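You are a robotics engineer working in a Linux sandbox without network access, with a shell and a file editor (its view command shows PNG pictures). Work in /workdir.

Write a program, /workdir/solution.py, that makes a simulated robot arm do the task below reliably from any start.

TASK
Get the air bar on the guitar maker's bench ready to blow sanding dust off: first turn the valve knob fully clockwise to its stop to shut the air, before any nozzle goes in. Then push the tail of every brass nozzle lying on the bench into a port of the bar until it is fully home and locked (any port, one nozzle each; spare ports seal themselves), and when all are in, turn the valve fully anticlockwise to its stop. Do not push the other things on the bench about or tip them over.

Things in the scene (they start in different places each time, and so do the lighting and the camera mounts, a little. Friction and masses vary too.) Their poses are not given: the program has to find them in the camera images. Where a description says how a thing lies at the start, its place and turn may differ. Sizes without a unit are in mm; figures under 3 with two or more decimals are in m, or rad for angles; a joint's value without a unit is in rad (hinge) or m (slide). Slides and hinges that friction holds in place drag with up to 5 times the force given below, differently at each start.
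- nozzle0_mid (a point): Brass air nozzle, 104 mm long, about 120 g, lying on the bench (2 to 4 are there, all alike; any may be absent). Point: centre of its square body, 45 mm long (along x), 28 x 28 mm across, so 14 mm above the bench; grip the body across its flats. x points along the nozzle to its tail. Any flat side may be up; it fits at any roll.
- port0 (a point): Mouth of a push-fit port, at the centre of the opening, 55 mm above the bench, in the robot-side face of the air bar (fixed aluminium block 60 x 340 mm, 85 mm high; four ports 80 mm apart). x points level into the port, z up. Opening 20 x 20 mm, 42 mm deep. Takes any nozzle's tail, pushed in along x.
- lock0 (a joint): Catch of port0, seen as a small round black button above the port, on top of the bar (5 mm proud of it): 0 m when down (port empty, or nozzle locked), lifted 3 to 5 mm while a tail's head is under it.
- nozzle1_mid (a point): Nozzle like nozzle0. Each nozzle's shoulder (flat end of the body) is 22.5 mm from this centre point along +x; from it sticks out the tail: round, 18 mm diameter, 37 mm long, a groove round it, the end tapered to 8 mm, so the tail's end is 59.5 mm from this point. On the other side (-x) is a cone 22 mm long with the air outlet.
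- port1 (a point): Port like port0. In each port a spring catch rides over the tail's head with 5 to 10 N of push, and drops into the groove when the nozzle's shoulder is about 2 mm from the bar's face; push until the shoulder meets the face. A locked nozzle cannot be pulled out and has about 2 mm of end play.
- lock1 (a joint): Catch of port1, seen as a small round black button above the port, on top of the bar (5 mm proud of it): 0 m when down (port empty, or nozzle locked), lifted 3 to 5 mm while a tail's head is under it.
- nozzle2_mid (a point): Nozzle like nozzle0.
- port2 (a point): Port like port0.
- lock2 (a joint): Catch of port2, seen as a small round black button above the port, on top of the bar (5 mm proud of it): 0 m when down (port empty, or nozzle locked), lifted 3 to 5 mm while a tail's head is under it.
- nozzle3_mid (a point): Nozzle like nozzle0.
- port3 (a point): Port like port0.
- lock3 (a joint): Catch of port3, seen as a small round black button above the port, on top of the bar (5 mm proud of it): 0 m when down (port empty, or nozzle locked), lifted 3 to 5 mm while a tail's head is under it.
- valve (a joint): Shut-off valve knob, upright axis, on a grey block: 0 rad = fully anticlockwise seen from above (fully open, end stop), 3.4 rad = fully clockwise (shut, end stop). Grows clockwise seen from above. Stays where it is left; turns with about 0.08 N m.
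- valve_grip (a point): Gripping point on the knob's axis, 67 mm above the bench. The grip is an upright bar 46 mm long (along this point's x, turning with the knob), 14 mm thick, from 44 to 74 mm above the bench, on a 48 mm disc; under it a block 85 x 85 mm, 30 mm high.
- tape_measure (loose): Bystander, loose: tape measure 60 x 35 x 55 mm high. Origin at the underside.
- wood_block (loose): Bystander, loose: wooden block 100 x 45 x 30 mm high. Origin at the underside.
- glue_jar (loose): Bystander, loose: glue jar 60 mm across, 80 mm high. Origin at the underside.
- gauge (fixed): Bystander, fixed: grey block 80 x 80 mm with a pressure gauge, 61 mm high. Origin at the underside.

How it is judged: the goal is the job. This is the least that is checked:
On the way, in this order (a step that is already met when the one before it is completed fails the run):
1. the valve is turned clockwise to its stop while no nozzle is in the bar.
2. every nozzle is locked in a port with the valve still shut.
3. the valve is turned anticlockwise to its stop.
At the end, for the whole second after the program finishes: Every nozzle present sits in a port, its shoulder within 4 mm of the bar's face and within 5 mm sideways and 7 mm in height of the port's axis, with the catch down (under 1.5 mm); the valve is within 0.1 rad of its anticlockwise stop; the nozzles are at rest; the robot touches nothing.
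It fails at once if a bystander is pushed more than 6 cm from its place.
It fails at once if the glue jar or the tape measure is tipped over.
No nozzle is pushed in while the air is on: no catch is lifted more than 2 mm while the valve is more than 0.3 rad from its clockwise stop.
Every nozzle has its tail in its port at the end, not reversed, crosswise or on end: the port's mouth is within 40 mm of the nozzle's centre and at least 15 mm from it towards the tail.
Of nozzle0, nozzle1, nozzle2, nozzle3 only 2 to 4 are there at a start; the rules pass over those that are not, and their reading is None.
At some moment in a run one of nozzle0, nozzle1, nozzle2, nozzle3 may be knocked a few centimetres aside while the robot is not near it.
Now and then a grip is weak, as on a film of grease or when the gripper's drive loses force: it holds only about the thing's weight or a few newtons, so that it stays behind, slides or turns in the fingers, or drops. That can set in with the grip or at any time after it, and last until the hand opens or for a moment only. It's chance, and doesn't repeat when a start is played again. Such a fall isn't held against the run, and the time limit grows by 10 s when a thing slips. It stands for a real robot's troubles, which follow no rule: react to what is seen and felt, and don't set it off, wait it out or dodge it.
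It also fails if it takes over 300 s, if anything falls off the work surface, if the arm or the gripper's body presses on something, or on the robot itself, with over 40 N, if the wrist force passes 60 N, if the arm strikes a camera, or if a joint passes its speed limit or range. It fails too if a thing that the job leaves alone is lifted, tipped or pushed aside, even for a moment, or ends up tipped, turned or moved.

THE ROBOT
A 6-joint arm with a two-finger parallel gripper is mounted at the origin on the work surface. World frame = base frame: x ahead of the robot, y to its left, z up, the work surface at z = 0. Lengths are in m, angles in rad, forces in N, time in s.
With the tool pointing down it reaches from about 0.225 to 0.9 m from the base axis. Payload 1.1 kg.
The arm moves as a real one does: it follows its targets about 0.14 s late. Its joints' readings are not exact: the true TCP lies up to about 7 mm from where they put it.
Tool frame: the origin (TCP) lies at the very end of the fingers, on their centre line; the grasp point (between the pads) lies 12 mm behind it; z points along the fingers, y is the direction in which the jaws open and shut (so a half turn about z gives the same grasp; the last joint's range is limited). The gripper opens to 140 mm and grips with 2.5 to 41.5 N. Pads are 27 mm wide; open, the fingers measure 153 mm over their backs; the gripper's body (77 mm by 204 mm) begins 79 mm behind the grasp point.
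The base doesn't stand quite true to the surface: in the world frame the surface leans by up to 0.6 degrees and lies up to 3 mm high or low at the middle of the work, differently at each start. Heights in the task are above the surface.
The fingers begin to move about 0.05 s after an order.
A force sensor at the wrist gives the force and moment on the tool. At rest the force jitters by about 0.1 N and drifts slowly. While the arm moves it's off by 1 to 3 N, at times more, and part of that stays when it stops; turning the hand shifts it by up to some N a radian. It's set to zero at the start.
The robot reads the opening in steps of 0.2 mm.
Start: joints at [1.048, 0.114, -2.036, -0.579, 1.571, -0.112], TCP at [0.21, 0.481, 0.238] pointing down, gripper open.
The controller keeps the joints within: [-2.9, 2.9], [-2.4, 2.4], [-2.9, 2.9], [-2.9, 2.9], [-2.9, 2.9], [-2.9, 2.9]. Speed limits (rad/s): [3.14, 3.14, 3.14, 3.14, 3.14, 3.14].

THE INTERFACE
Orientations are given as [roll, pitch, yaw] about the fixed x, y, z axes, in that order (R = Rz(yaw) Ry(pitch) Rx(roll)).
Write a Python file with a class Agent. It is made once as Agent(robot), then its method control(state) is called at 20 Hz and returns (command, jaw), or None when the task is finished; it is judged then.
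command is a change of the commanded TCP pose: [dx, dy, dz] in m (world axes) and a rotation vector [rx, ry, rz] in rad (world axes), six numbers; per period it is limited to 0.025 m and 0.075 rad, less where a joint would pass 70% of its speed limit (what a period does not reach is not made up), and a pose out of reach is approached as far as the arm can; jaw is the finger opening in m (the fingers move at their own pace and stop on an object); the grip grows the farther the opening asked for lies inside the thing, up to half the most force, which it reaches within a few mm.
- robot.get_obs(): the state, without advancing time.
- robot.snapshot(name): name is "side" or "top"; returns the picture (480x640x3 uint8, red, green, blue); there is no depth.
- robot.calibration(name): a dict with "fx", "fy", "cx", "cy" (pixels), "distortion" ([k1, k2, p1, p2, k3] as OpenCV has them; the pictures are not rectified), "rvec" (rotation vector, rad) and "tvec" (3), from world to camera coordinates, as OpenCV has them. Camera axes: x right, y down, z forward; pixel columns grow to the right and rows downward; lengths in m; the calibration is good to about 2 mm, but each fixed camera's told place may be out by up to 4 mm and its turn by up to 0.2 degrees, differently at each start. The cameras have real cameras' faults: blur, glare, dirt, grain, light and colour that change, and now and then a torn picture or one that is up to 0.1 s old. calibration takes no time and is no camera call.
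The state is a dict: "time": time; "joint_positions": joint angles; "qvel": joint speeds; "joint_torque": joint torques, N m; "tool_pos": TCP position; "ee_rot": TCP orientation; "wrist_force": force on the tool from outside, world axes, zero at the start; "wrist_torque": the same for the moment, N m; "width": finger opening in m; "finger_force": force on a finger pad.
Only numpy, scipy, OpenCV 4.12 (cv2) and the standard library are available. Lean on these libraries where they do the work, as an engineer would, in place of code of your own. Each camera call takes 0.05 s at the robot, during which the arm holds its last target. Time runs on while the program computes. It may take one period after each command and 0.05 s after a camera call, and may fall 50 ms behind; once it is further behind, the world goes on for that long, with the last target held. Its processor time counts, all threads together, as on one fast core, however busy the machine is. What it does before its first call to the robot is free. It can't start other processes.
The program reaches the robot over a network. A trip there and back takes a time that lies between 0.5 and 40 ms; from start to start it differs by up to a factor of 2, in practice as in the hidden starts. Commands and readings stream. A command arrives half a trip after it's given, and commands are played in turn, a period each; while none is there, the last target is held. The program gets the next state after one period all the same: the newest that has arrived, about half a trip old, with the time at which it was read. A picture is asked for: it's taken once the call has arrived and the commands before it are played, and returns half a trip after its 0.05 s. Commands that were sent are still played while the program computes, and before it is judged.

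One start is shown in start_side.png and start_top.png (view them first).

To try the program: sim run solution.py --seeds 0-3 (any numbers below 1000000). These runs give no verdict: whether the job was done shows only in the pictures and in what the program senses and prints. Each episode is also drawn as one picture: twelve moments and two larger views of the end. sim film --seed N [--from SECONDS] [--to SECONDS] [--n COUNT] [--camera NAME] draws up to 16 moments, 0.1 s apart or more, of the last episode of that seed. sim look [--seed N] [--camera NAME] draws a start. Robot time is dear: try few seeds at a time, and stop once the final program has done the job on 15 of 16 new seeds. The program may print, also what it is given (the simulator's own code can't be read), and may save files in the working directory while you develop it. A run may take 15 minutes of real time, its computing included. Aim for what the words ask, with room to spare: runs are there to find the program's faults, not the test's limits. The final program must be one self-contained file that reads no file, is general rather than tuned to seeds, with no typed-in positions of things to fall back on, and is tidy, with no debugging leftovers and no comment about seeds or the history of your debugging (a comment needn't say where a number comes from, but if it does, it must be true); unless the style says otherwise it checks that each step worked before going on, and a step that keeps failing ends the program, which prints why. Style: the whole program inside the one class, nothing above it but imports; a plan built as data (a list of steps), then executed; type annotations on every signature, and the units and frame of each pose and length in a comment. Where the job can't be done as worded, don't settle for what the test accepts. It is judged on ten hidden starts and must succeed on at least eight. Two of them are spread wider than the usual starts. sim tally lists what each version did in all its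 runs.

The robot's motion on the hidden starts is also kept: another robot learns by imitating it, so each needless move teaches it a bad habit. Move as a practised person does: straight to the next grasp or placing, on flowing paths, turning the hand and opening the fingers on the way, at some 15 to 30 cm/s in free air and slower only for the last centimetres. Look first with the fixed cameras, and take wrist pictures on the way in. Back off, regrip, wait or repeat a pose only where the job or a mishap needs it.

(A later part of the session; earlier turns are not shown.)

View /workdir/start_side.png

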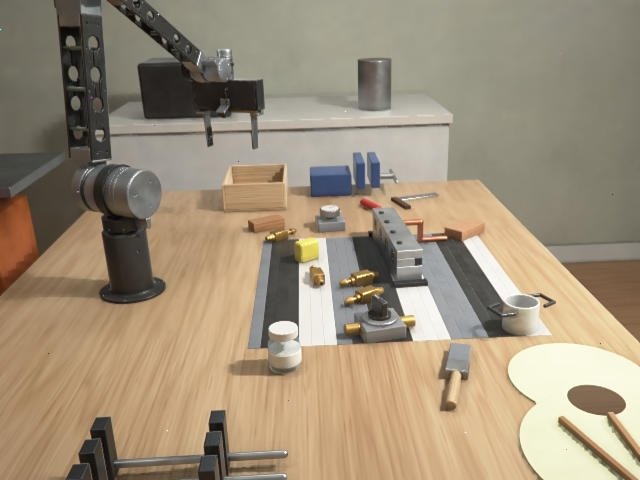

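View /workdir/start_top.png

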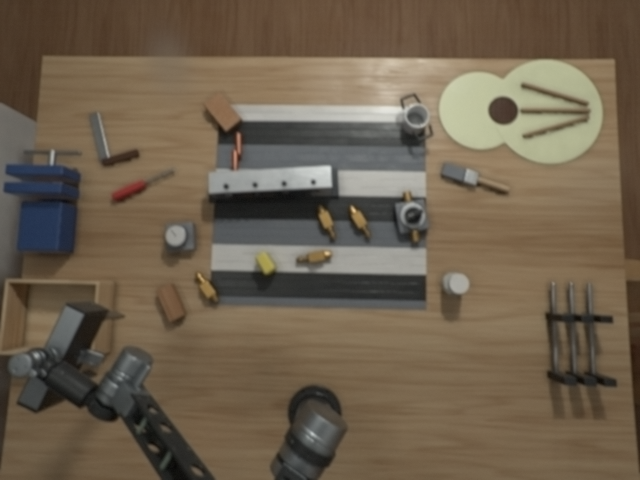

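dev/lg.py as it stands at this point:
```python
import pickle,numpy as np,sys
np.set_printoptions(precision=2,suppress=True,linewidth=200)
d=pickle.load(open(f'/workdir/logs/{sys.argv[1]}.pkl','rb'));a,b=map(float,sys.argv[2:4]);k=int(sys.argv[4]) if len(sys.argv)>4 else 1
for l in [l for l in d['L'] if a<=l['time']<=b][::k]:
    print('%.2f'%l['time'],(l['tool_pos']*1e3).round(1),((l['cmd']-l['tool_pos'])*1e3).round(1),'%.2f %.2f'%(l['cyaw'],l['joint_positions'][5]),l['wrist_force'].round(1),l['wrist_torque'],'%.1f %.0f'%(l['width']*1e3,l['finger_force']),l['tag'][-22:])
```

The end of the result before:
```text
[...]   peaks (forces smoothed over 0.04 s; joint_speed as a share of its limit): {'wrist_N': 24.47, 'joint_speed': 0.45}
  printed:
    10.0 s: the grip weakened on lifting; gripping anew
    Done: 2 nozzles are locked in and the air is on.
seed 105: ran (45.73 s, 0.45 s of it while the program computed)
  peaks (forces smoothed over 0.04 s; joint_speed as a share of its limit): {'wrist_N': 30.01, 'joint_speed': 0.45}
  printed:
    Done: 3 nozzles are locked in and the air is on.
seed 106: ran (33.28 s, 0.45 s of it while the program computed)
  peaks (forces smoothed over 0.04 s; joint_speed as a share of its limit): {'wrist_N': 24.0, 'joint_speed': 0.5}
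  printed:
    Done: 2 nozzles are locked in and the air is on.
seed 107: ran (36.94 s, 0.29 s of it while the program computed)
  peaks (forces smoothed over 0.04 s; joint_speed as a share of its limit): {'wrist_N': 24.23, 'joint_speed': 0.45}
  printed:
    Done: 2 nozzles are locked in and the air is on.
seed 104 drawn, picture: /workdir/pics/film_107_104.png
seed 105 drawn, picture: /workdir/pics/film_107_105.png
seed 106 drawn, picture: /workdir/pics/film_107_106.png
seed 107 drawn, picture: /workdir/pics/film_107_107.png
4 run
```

```bash
cd /workdir && cat > dev/ends.py <<'E'
import cv2,sys,numpy as np
o=[]
for f in sys.argv[1:]:
    im=cv2.imread(f);t=im[675:1125,:600];s=im[675:1125,600:]
    r=np.hstack([t[130:320,100:480],s[150:340,180:440]]);r=cv2.resize(r,None,fx=2,fy=2,interpolation=cv2.INTER_CUBIC)
    cv2.putText(r,f[-7:-4],(4,22),0,.8,(0,0,255),2);o.append(r)
cv2.imwrite('/workdir/pics/ends.png',np.vstack(o))
E
python3 dev/ends.py pics/film_107_10[4-7].png
```

View /workdir/pics/ends.png

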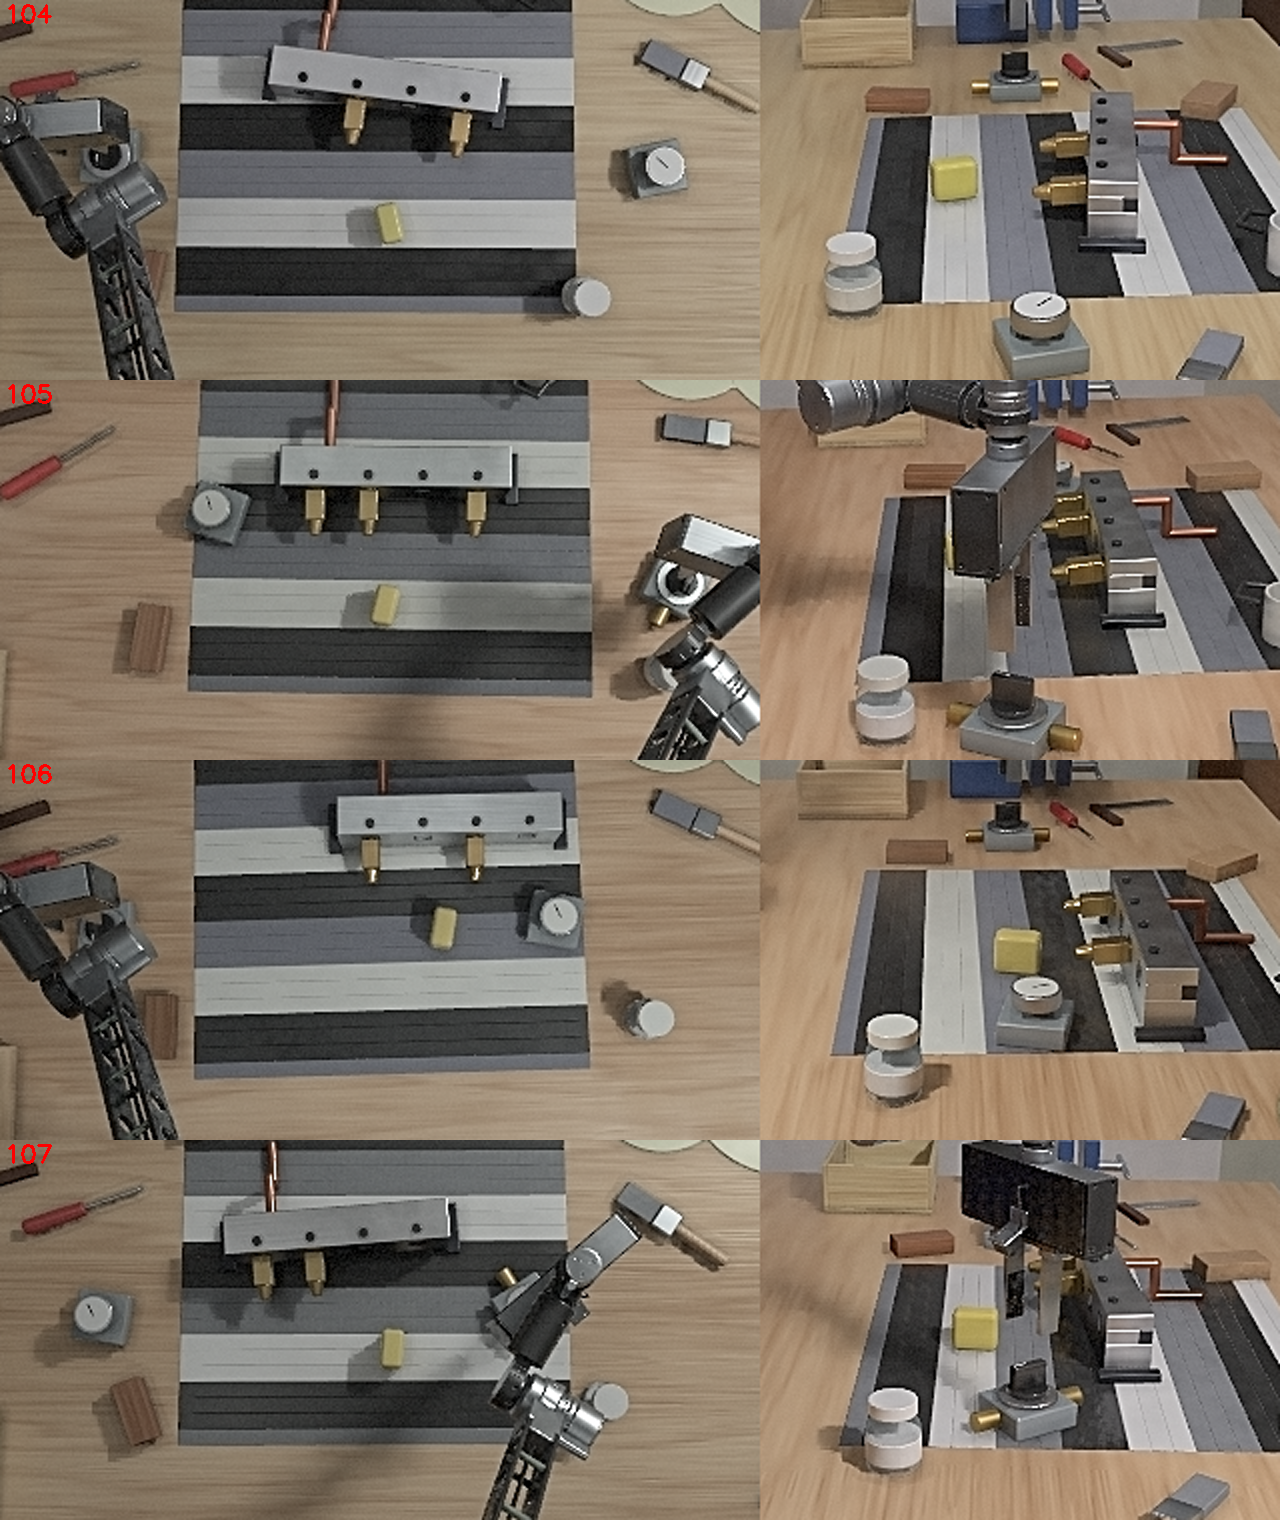

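```bash
cd /workdir && sim run solution.py --seeds 108-111 2>&1 | cut -c1-300 | head -70; python3 dev/ends.py $(ls -t pics/film_* | head -4 | sort)
```

View /workdir/pics/ends.png

```text
seed 108: ran (35.82 s, 0.29 s of it while the program computed)
  peaks (forces smoothed over 0.04 s; joint_speed as a share of its limit): {'wrist_N': 23.26, 'joint_speed': 0.53}
  printed:
    Done: 2 nozzles are locked in and the air is on.
seed 109: stopped at 21.36 s: the force at the wrist passed 60 N (21.36 s, 0.48 s of it while the program computed)
  peaks (forces smoothed over 0.04 s; joint_speed as a share of its limit): {'wrist_N': 60.94, 'joint_speed': 0.51}
  printed:
    5.0 s, shut the valve: the knob stuck 1.60 rad from its stop
seed 110: ran (31.56 s, 0.5 s of it while the program computed)
  peaks (forces smoothed over 0.04 s; joint_speed as a share of its limit): {'wrist_N': 28.91, 'joint_speed': 0.45}
  printed:
    Done: 2 nozzles are locked in and the air is on.
seed 111: ran (43.25 s, 0.45 s of it while the program computed)
  peaks (forces smoothed over 0.04 s; joint_speed as a share of its limit): {'wrist_N': 24.98, 'joint_speed': 0.59}
  printed:
    24.0 s: the grip weakened on lifting; gripping anew
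    Done: 3 nozzles are locked in and the air is on.
seed 108 drawn, picture: /workdir/pics/film_111_108.png
seed 109 drawn, picture: /workdir/pics/film_111_109.png
seed 110 drawn, picture: /workdir/pics/film_111_110.png
seed 111 drawn, picture: /workdir/pics/film_111_111.png
4 run
```

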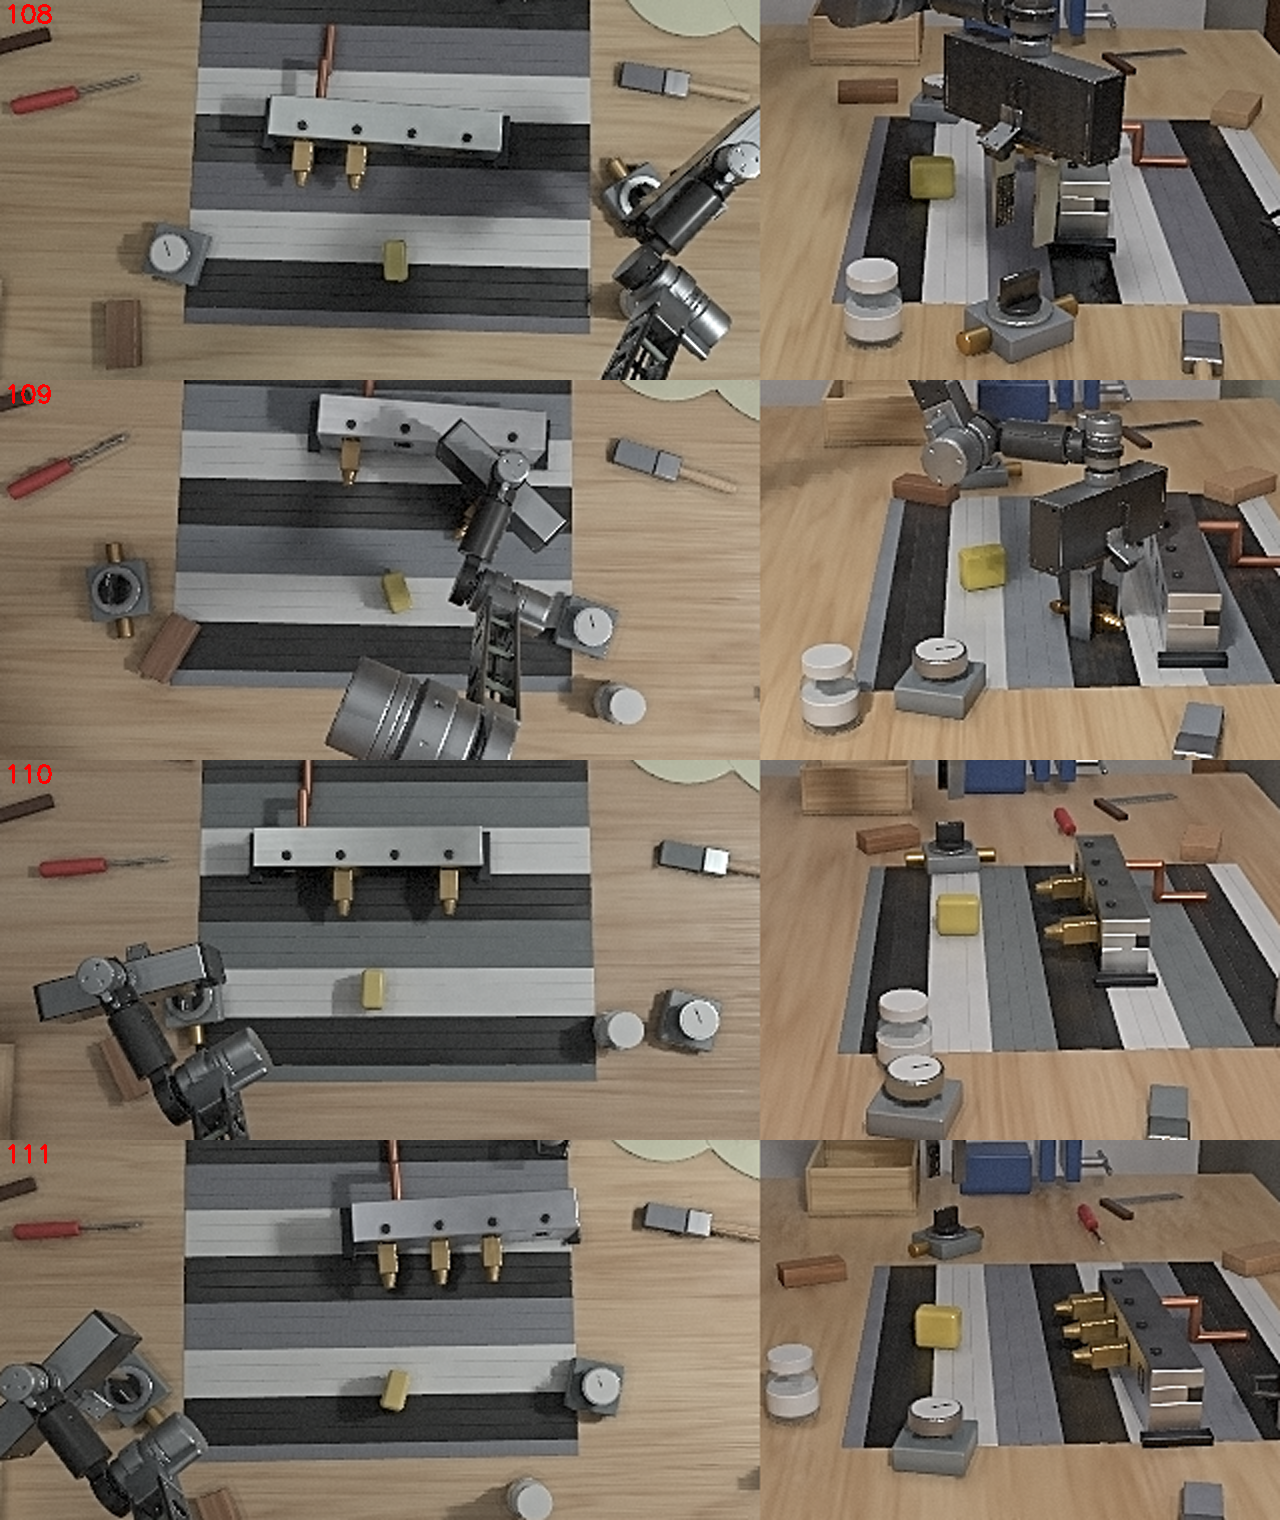

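```bash
cd /workdir && sim film --seed 109 --from 19.8 --to 21.4 --n 16; cat solution.py dev/tail.py > dev/dbg3.py && cat >> dev/dbg3.py <<'E'
_B=Agent
class Agent(_B):
    def control(s,st):
        if st['time']>24 or np.linalg.norm(st['wrist_force'])>42: s.dump();return None
        return super().control(st)
E
ls -t pics | head -1
```

```text
picture: /workdir/pics/part_4_109.png
part_4_109.png
```

View /workdir/pics/part_4_109.png

```bash
cd /workdir && sim run dev/dbg3.py --seeds 109 2>&1 | cut -c1-330 | head -30
```

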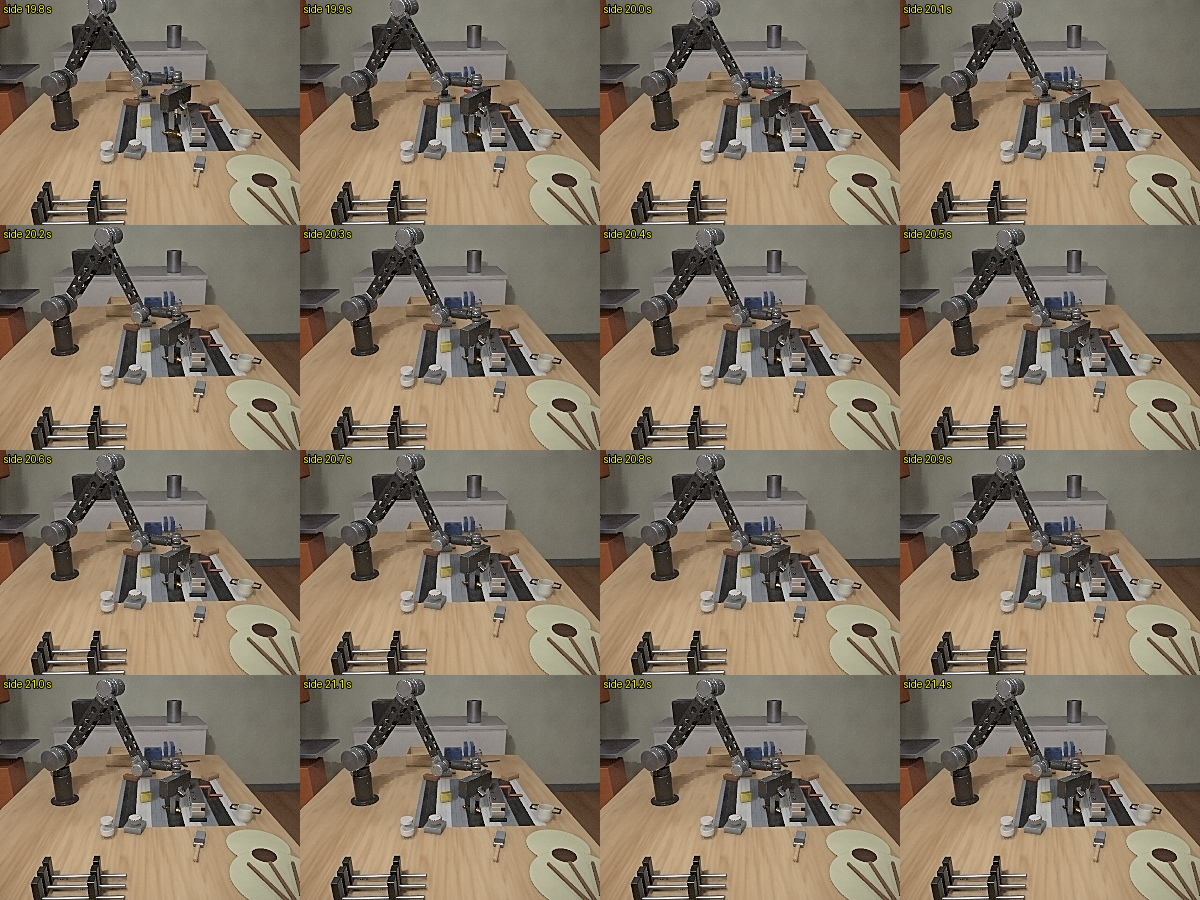

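```text
seed 109: stopped at 21.10 s: the force at the wrist passed 60 N (21.1 s, 0.32 s of it while the program computed)
  peaks (forces smoothed over 0.04 s; joint_speed as a share of its limit): {'wrist_N': 62.26, 'joint_speed': 0.51}
  printed:
    0.1 bar [ 0.658 -0.085  0.   ] -0.05 valve [0.431 0.382 0.   ] 0.16 1.56 [([0.532, 0.162], 3.67, 0.74), ([0.573, -0.167], 2.72, 0.74)]
    4.5 twist True angle 1.80 swing -0.0097 stretch 2.4
    4.8 s, shut the valve: the knob stuck 1.60 rad from its stop
    7.2 twist True angle 3.39 swing -0.0010 stretch 4.5
    11.0 picked [0.532 0.162] skew 0.00 z 7.4 open 54
       held 0.72/0.72/0.54 row 1.4 14.1 hand False 0.00 1.5 sunk 3.7 lead 3.0 tilt 0.0
    16.7 push [ 0.1  0.9 -2.9] trim [0. 0. 0.] F [-21.4   1.1   9.2]
    20.6 swivel -0.12 width 30.1
    log 25
seed 109 drawn, picture: /workdir/pics/film_112_109.png
1 run
```

```bash
cd /workdir/dev && python3 lg.py 25 19.9 21.2 1 | cut -c1-170; echo; python3 lg.py 25 2.9 5.6 1| cut -c1-170; python3 -c "
import pickle;d=pickle.load(open('../logs/25.pkl','rb'));print(d['L'][-3])"; echo; python3 lg.py 19 19.1 20.7 1 | cut -c1-170
```

```text


19.14 [548.  -10.6   6.7] [-0.1 -0.2 -0.7] 2.73 -2.86 [-0.2 -0.1 -0.8] [-0.01  0.01 -0.  ] 58.2 0 y/_grip/_grip/_set_jaw
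19.19 [548.  -10.6   6.5] [-0.1 -0.2 -0.5] 2.73 -2.86 [-0.4 -0.  -0.3] [-0.01  0.03 -0.  ] 54.6 0 y/_grip/_grip/_set_jaw
19.24 [548.1 -10.6   6.5] [-0.2 -0.2 -0.5] 2.73 -2.86 [-0.2 -0.1  0.1] [-0.01  0.01  0.  ] 46.3 0 y/_grip/_grip/_set_jaw
19.29 [548.1 -10.6   6.5] [-0.3 -0.2 -0.5] 2.73 -2.86 [-0.3 -0.3 -0.2] [-0.01  0.03  0.  ] 36.2 0 y/_grip/_grip/_set_jaw
19.34 [548.2 -10.6   6.6] [-0.3 -0.1 -0.6] 2.73 -2.86 [ 0.  -0.8  0.8] [-0.09  0.02 -0.  ] 29.9 19 y/_grip/_grip/_set_jaw
19.39 [548.2 -10.6   6.6] [-0.3 -0.1 -0.6] 2.72 -2.86 [-0.1 -0.1  0.1] [ 0.01 -0.01  0.  ] 29.9 19 /_grip/_swivel/_swivel
19.44 [548.2 -10.6   6.6] [-0.3 -0.1 -0.6] 2.68 -2.86 [-0.1  0.1  0.5] [ 0.03  0.01 -0.  ] 29.9 19 /_grip/_swivel/_swivel
19.49 [548.2 -10.6   6.6] [-0.3 -0.1 -0.6] 2.64 -2.86 [-0.5 -0.3  1.2] [0.01 0.09 0.02] 29.9 19 /_grip/_swivel/_swivel
19.54 [548.2 -10.6   6.5] [-0.3 -0.1 -0.5] 2.63 -2.85 [ 0.2 -0.   1.5] [0.03 0.09 0.02] 29.9 19 /_grip/_swivel/_swivel
19.59 [548.2 -10.6   6.5] [-0.3 -0.1 -0.5] 2.63 -2.82 [-0.3  0.1  2.1] [0.03 0.11 0.01] 29.9 19 /_swivel/_swivel/_wait
19.64 [548.2 -10.6   6.5] [-0.3 -0.1 -0.5] 2.63 -2.80 [-0.4  0.2  2.2] [0.03 0.09 0.02] 29.9 19 /_swivel/_swivel/_wait
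19.69 [548.2 -10.6   6.5] [-0.3 -0.1 -0.5] 2.63 -2.78 [-0.3  0.2  2.1] [0.04 0.09 0.01] 29.9 19 /_swivel/_swivel/_wait
19.74 [548.2 -10.6   6.5] [-0.3 -0.1 -0.5] 2.63 -2.77 [-0.3  0.1  2.1] [0.04 0.1  0.01] 29.9 19 y/_grip/_grip/_set_jaw
19.79 [548.2 -10.6   6.5] [-0.3 -0.1 -0.5] 2.63 -2.76 [-0.2 -0.5  2. ] [0.04 0.08 0.01] 29.9 19 y/_grip/_grip/_set_jaw
19.84 [548.1 -10.6   6.4] [-0.2 -0.2 -0.4] 2.63 -2.76 [ 0.   0.1 -0.2] [ 0.    0.02 -0.  ] 33.5 0 y/_grip/_grip/_set_jaw
19.89 [548.  -10.6   6.2] [-0.1 -0.2 -0.2] 2.63 -2.76 [-0.2 -0.1 -0. ] [-0.02  0.01 -0.02] 41.8 0 y/_grip/_grip/_set_jaw
19.94 [548.  -10.6   6.1] [-0.1 -0.2 -0.1] 2.63 -2.76 [-0.4  0.1  0. ] [-0.    0.02 -0.  ] 51.3 0 y/_grip/_grip/_set_jaw
19.99 [548.  -10.6   6.1] [-0.1 -0.2 -0.1] 2.64 -2.76 [-0.1  0.3 -0. ] [-0.01  0.    0.  ] 55.6 0 /_grip/_swivel/_swivel
20.04 [548.  -10.6   6.1] [-0.1 -0.2 -0.1] 2.68 -2.75 [-0.2 -0.1 -0.1] [-0.02  0.01  0.01] 57.2 0 /_grip/_swivel/_swivel
20.09 [548.  -10.6   6.1] [-0.1 -0.2 -0.1] 2.72 -2.76 [-0.2  0.1 -0.1] [0.   0.02 0.  ] 57.8 0 /_grip/_swivel/_swivel
20.14 [548.  -10.6   6.1] [-0.1 -0.2 -0.1] 2.73 -2.77 [-0.5 -0.2 -0.6] [-0.02  0.01 -0.01] 58.0 0 /_grip/_swivel/_swivel
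20.19 [548.  -10.6   6.1] [-0.1 -0.2 -0.1] 2.73 -2.79 [-0.2 -0.3 -0.6] [-0.    0.01  0.01] 58.0 0 /_swivel/_swivel/_wait
20.24 [548.  -10.6   6.1] [-0.1 -0.2 -0.1] 2.73 -2.82 [-0.3 -0.1 -0.4] [-0.01  0.01  0.01] 58.2 0 /_swivel/_swivel/_wait
20.29 [548.  -10.6   6.1] [-0.1 -0.2 -0.1] 2.73 -2.83 [-0.5  0.3 -0.7] [-0.02  0.01  0.01] 58.2 0 /_swivel/_swivel/_wait
20.34 [548.  -10.6   6.1] [-0.1 -0.2 -0.1] 2.73 -2.85 [-0.4  0.1 -0.2] [0.   0.01 0.01] 58.2 0 y/_grip/_grip/_set_jaw
20.39 [548.  -10.6   6.1] [-0.1 -0.2 -0.1] 2.73 -2.85 [-0.4 -0.4 -0.3] [-0.01  0.01  0.01] 58.2 0 y/_grip/_grip/_set_jaw
20.44 [548.  -10.6   6.1] [-0.1 -0.2 -0.1] 2.73 -2.86 [-0.5  0.  -0.1] [-0.01  0.    0.02] 54.6 0 y/_grip/_grip/_set_jaw
20.49 [548.  -10.6   6.1] [-0.1 -0.2 -0.1] 2.73 -2.86 [-0.2 -0.1  0.1] [-0.01  0.02  0.  ] 46.3 0 y/_grip/_grip/_set_jaw
20.54 [548.  -10.6   6.1] [-0.1 -0.2 -0.1] 2.73 -2.86 [ 0.1  0.2 -0.1] [-0.02  0.01  0.02] 36.2 0 y/_grip/_grip/_set_jaw
20.59 [548.  -10.5   6.1] [-0.1 -0.2 -0.1] 2.73 -2.86 [ 0.   0.1 -0.5] [ 0.01  0.04 -0.01] 27.9 21 y/_grip/_grip/_set_jaw
20.64 [548.  -10.5   6.1] [-0.1 -0.2  1. ] 2.73 -2.86 [-0.2  0.1  0.3] [ 0.   -0.01 -0.  ] 27.9 21 l_ports/_carry/_travel
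20.69 [548.  -10.5   6.1] [-0.1 -0.2  4.3] 2.73 -2.86 [ 0.  -0.   0.1] [ 0.01 -0.04 -0.01] 27.9 21 l_ports/_carry/_travel
Traceback (most recent call last):
  File "/workdir/dev/lg.py", line 3, in <module>
    d=pickle.load(open(f'/workdir/logs/{sys.argv[1]}.pkl','rb'));a,b=map(float,sys.argv[2:4]);k=int(sys.argv[4]) if len(sys.argv)>4 else 1
                  ~~~~^^^^^^^^^^^^^^^^^^^^^^^^^^^^^^^^^^^^^^^^^
FileNotFoundError: [Errno 2] No such file or directory: '/workdir/logs/25.pkl'
Traceback (most recent call last):
  File "/workdir/dev/lg.py", line 3, in <module>
    d=pickle.load(open(f'/workdir/logs/{sys.argv[1]}.pkl','rb'));a,b=map(float,sys.argv[2:4]);k=int(sys.argv[4]) if len(sys.argv)>4 else 1
                  ~~~~^^^^^^^^^^^^^^^^^^^^^^^^^^^^^^^^^^^^^^^^^
FileNotFoundError: [Errno 2] No such file or directory: '/workdir/logs/25.pkl'
Traceback (most recent call last):
  File "<string>", line 2, in <module>
    import pickle;d=pickle.load(open('../logs/25.pkl','rb'));print(d['L'][-3])
                                ~~~~^^^^^^^^^^^^^^^^^^^^^^^
FileNotFoundError: [Errno 2] No such file or directory: '../logs/25.pkl'
```

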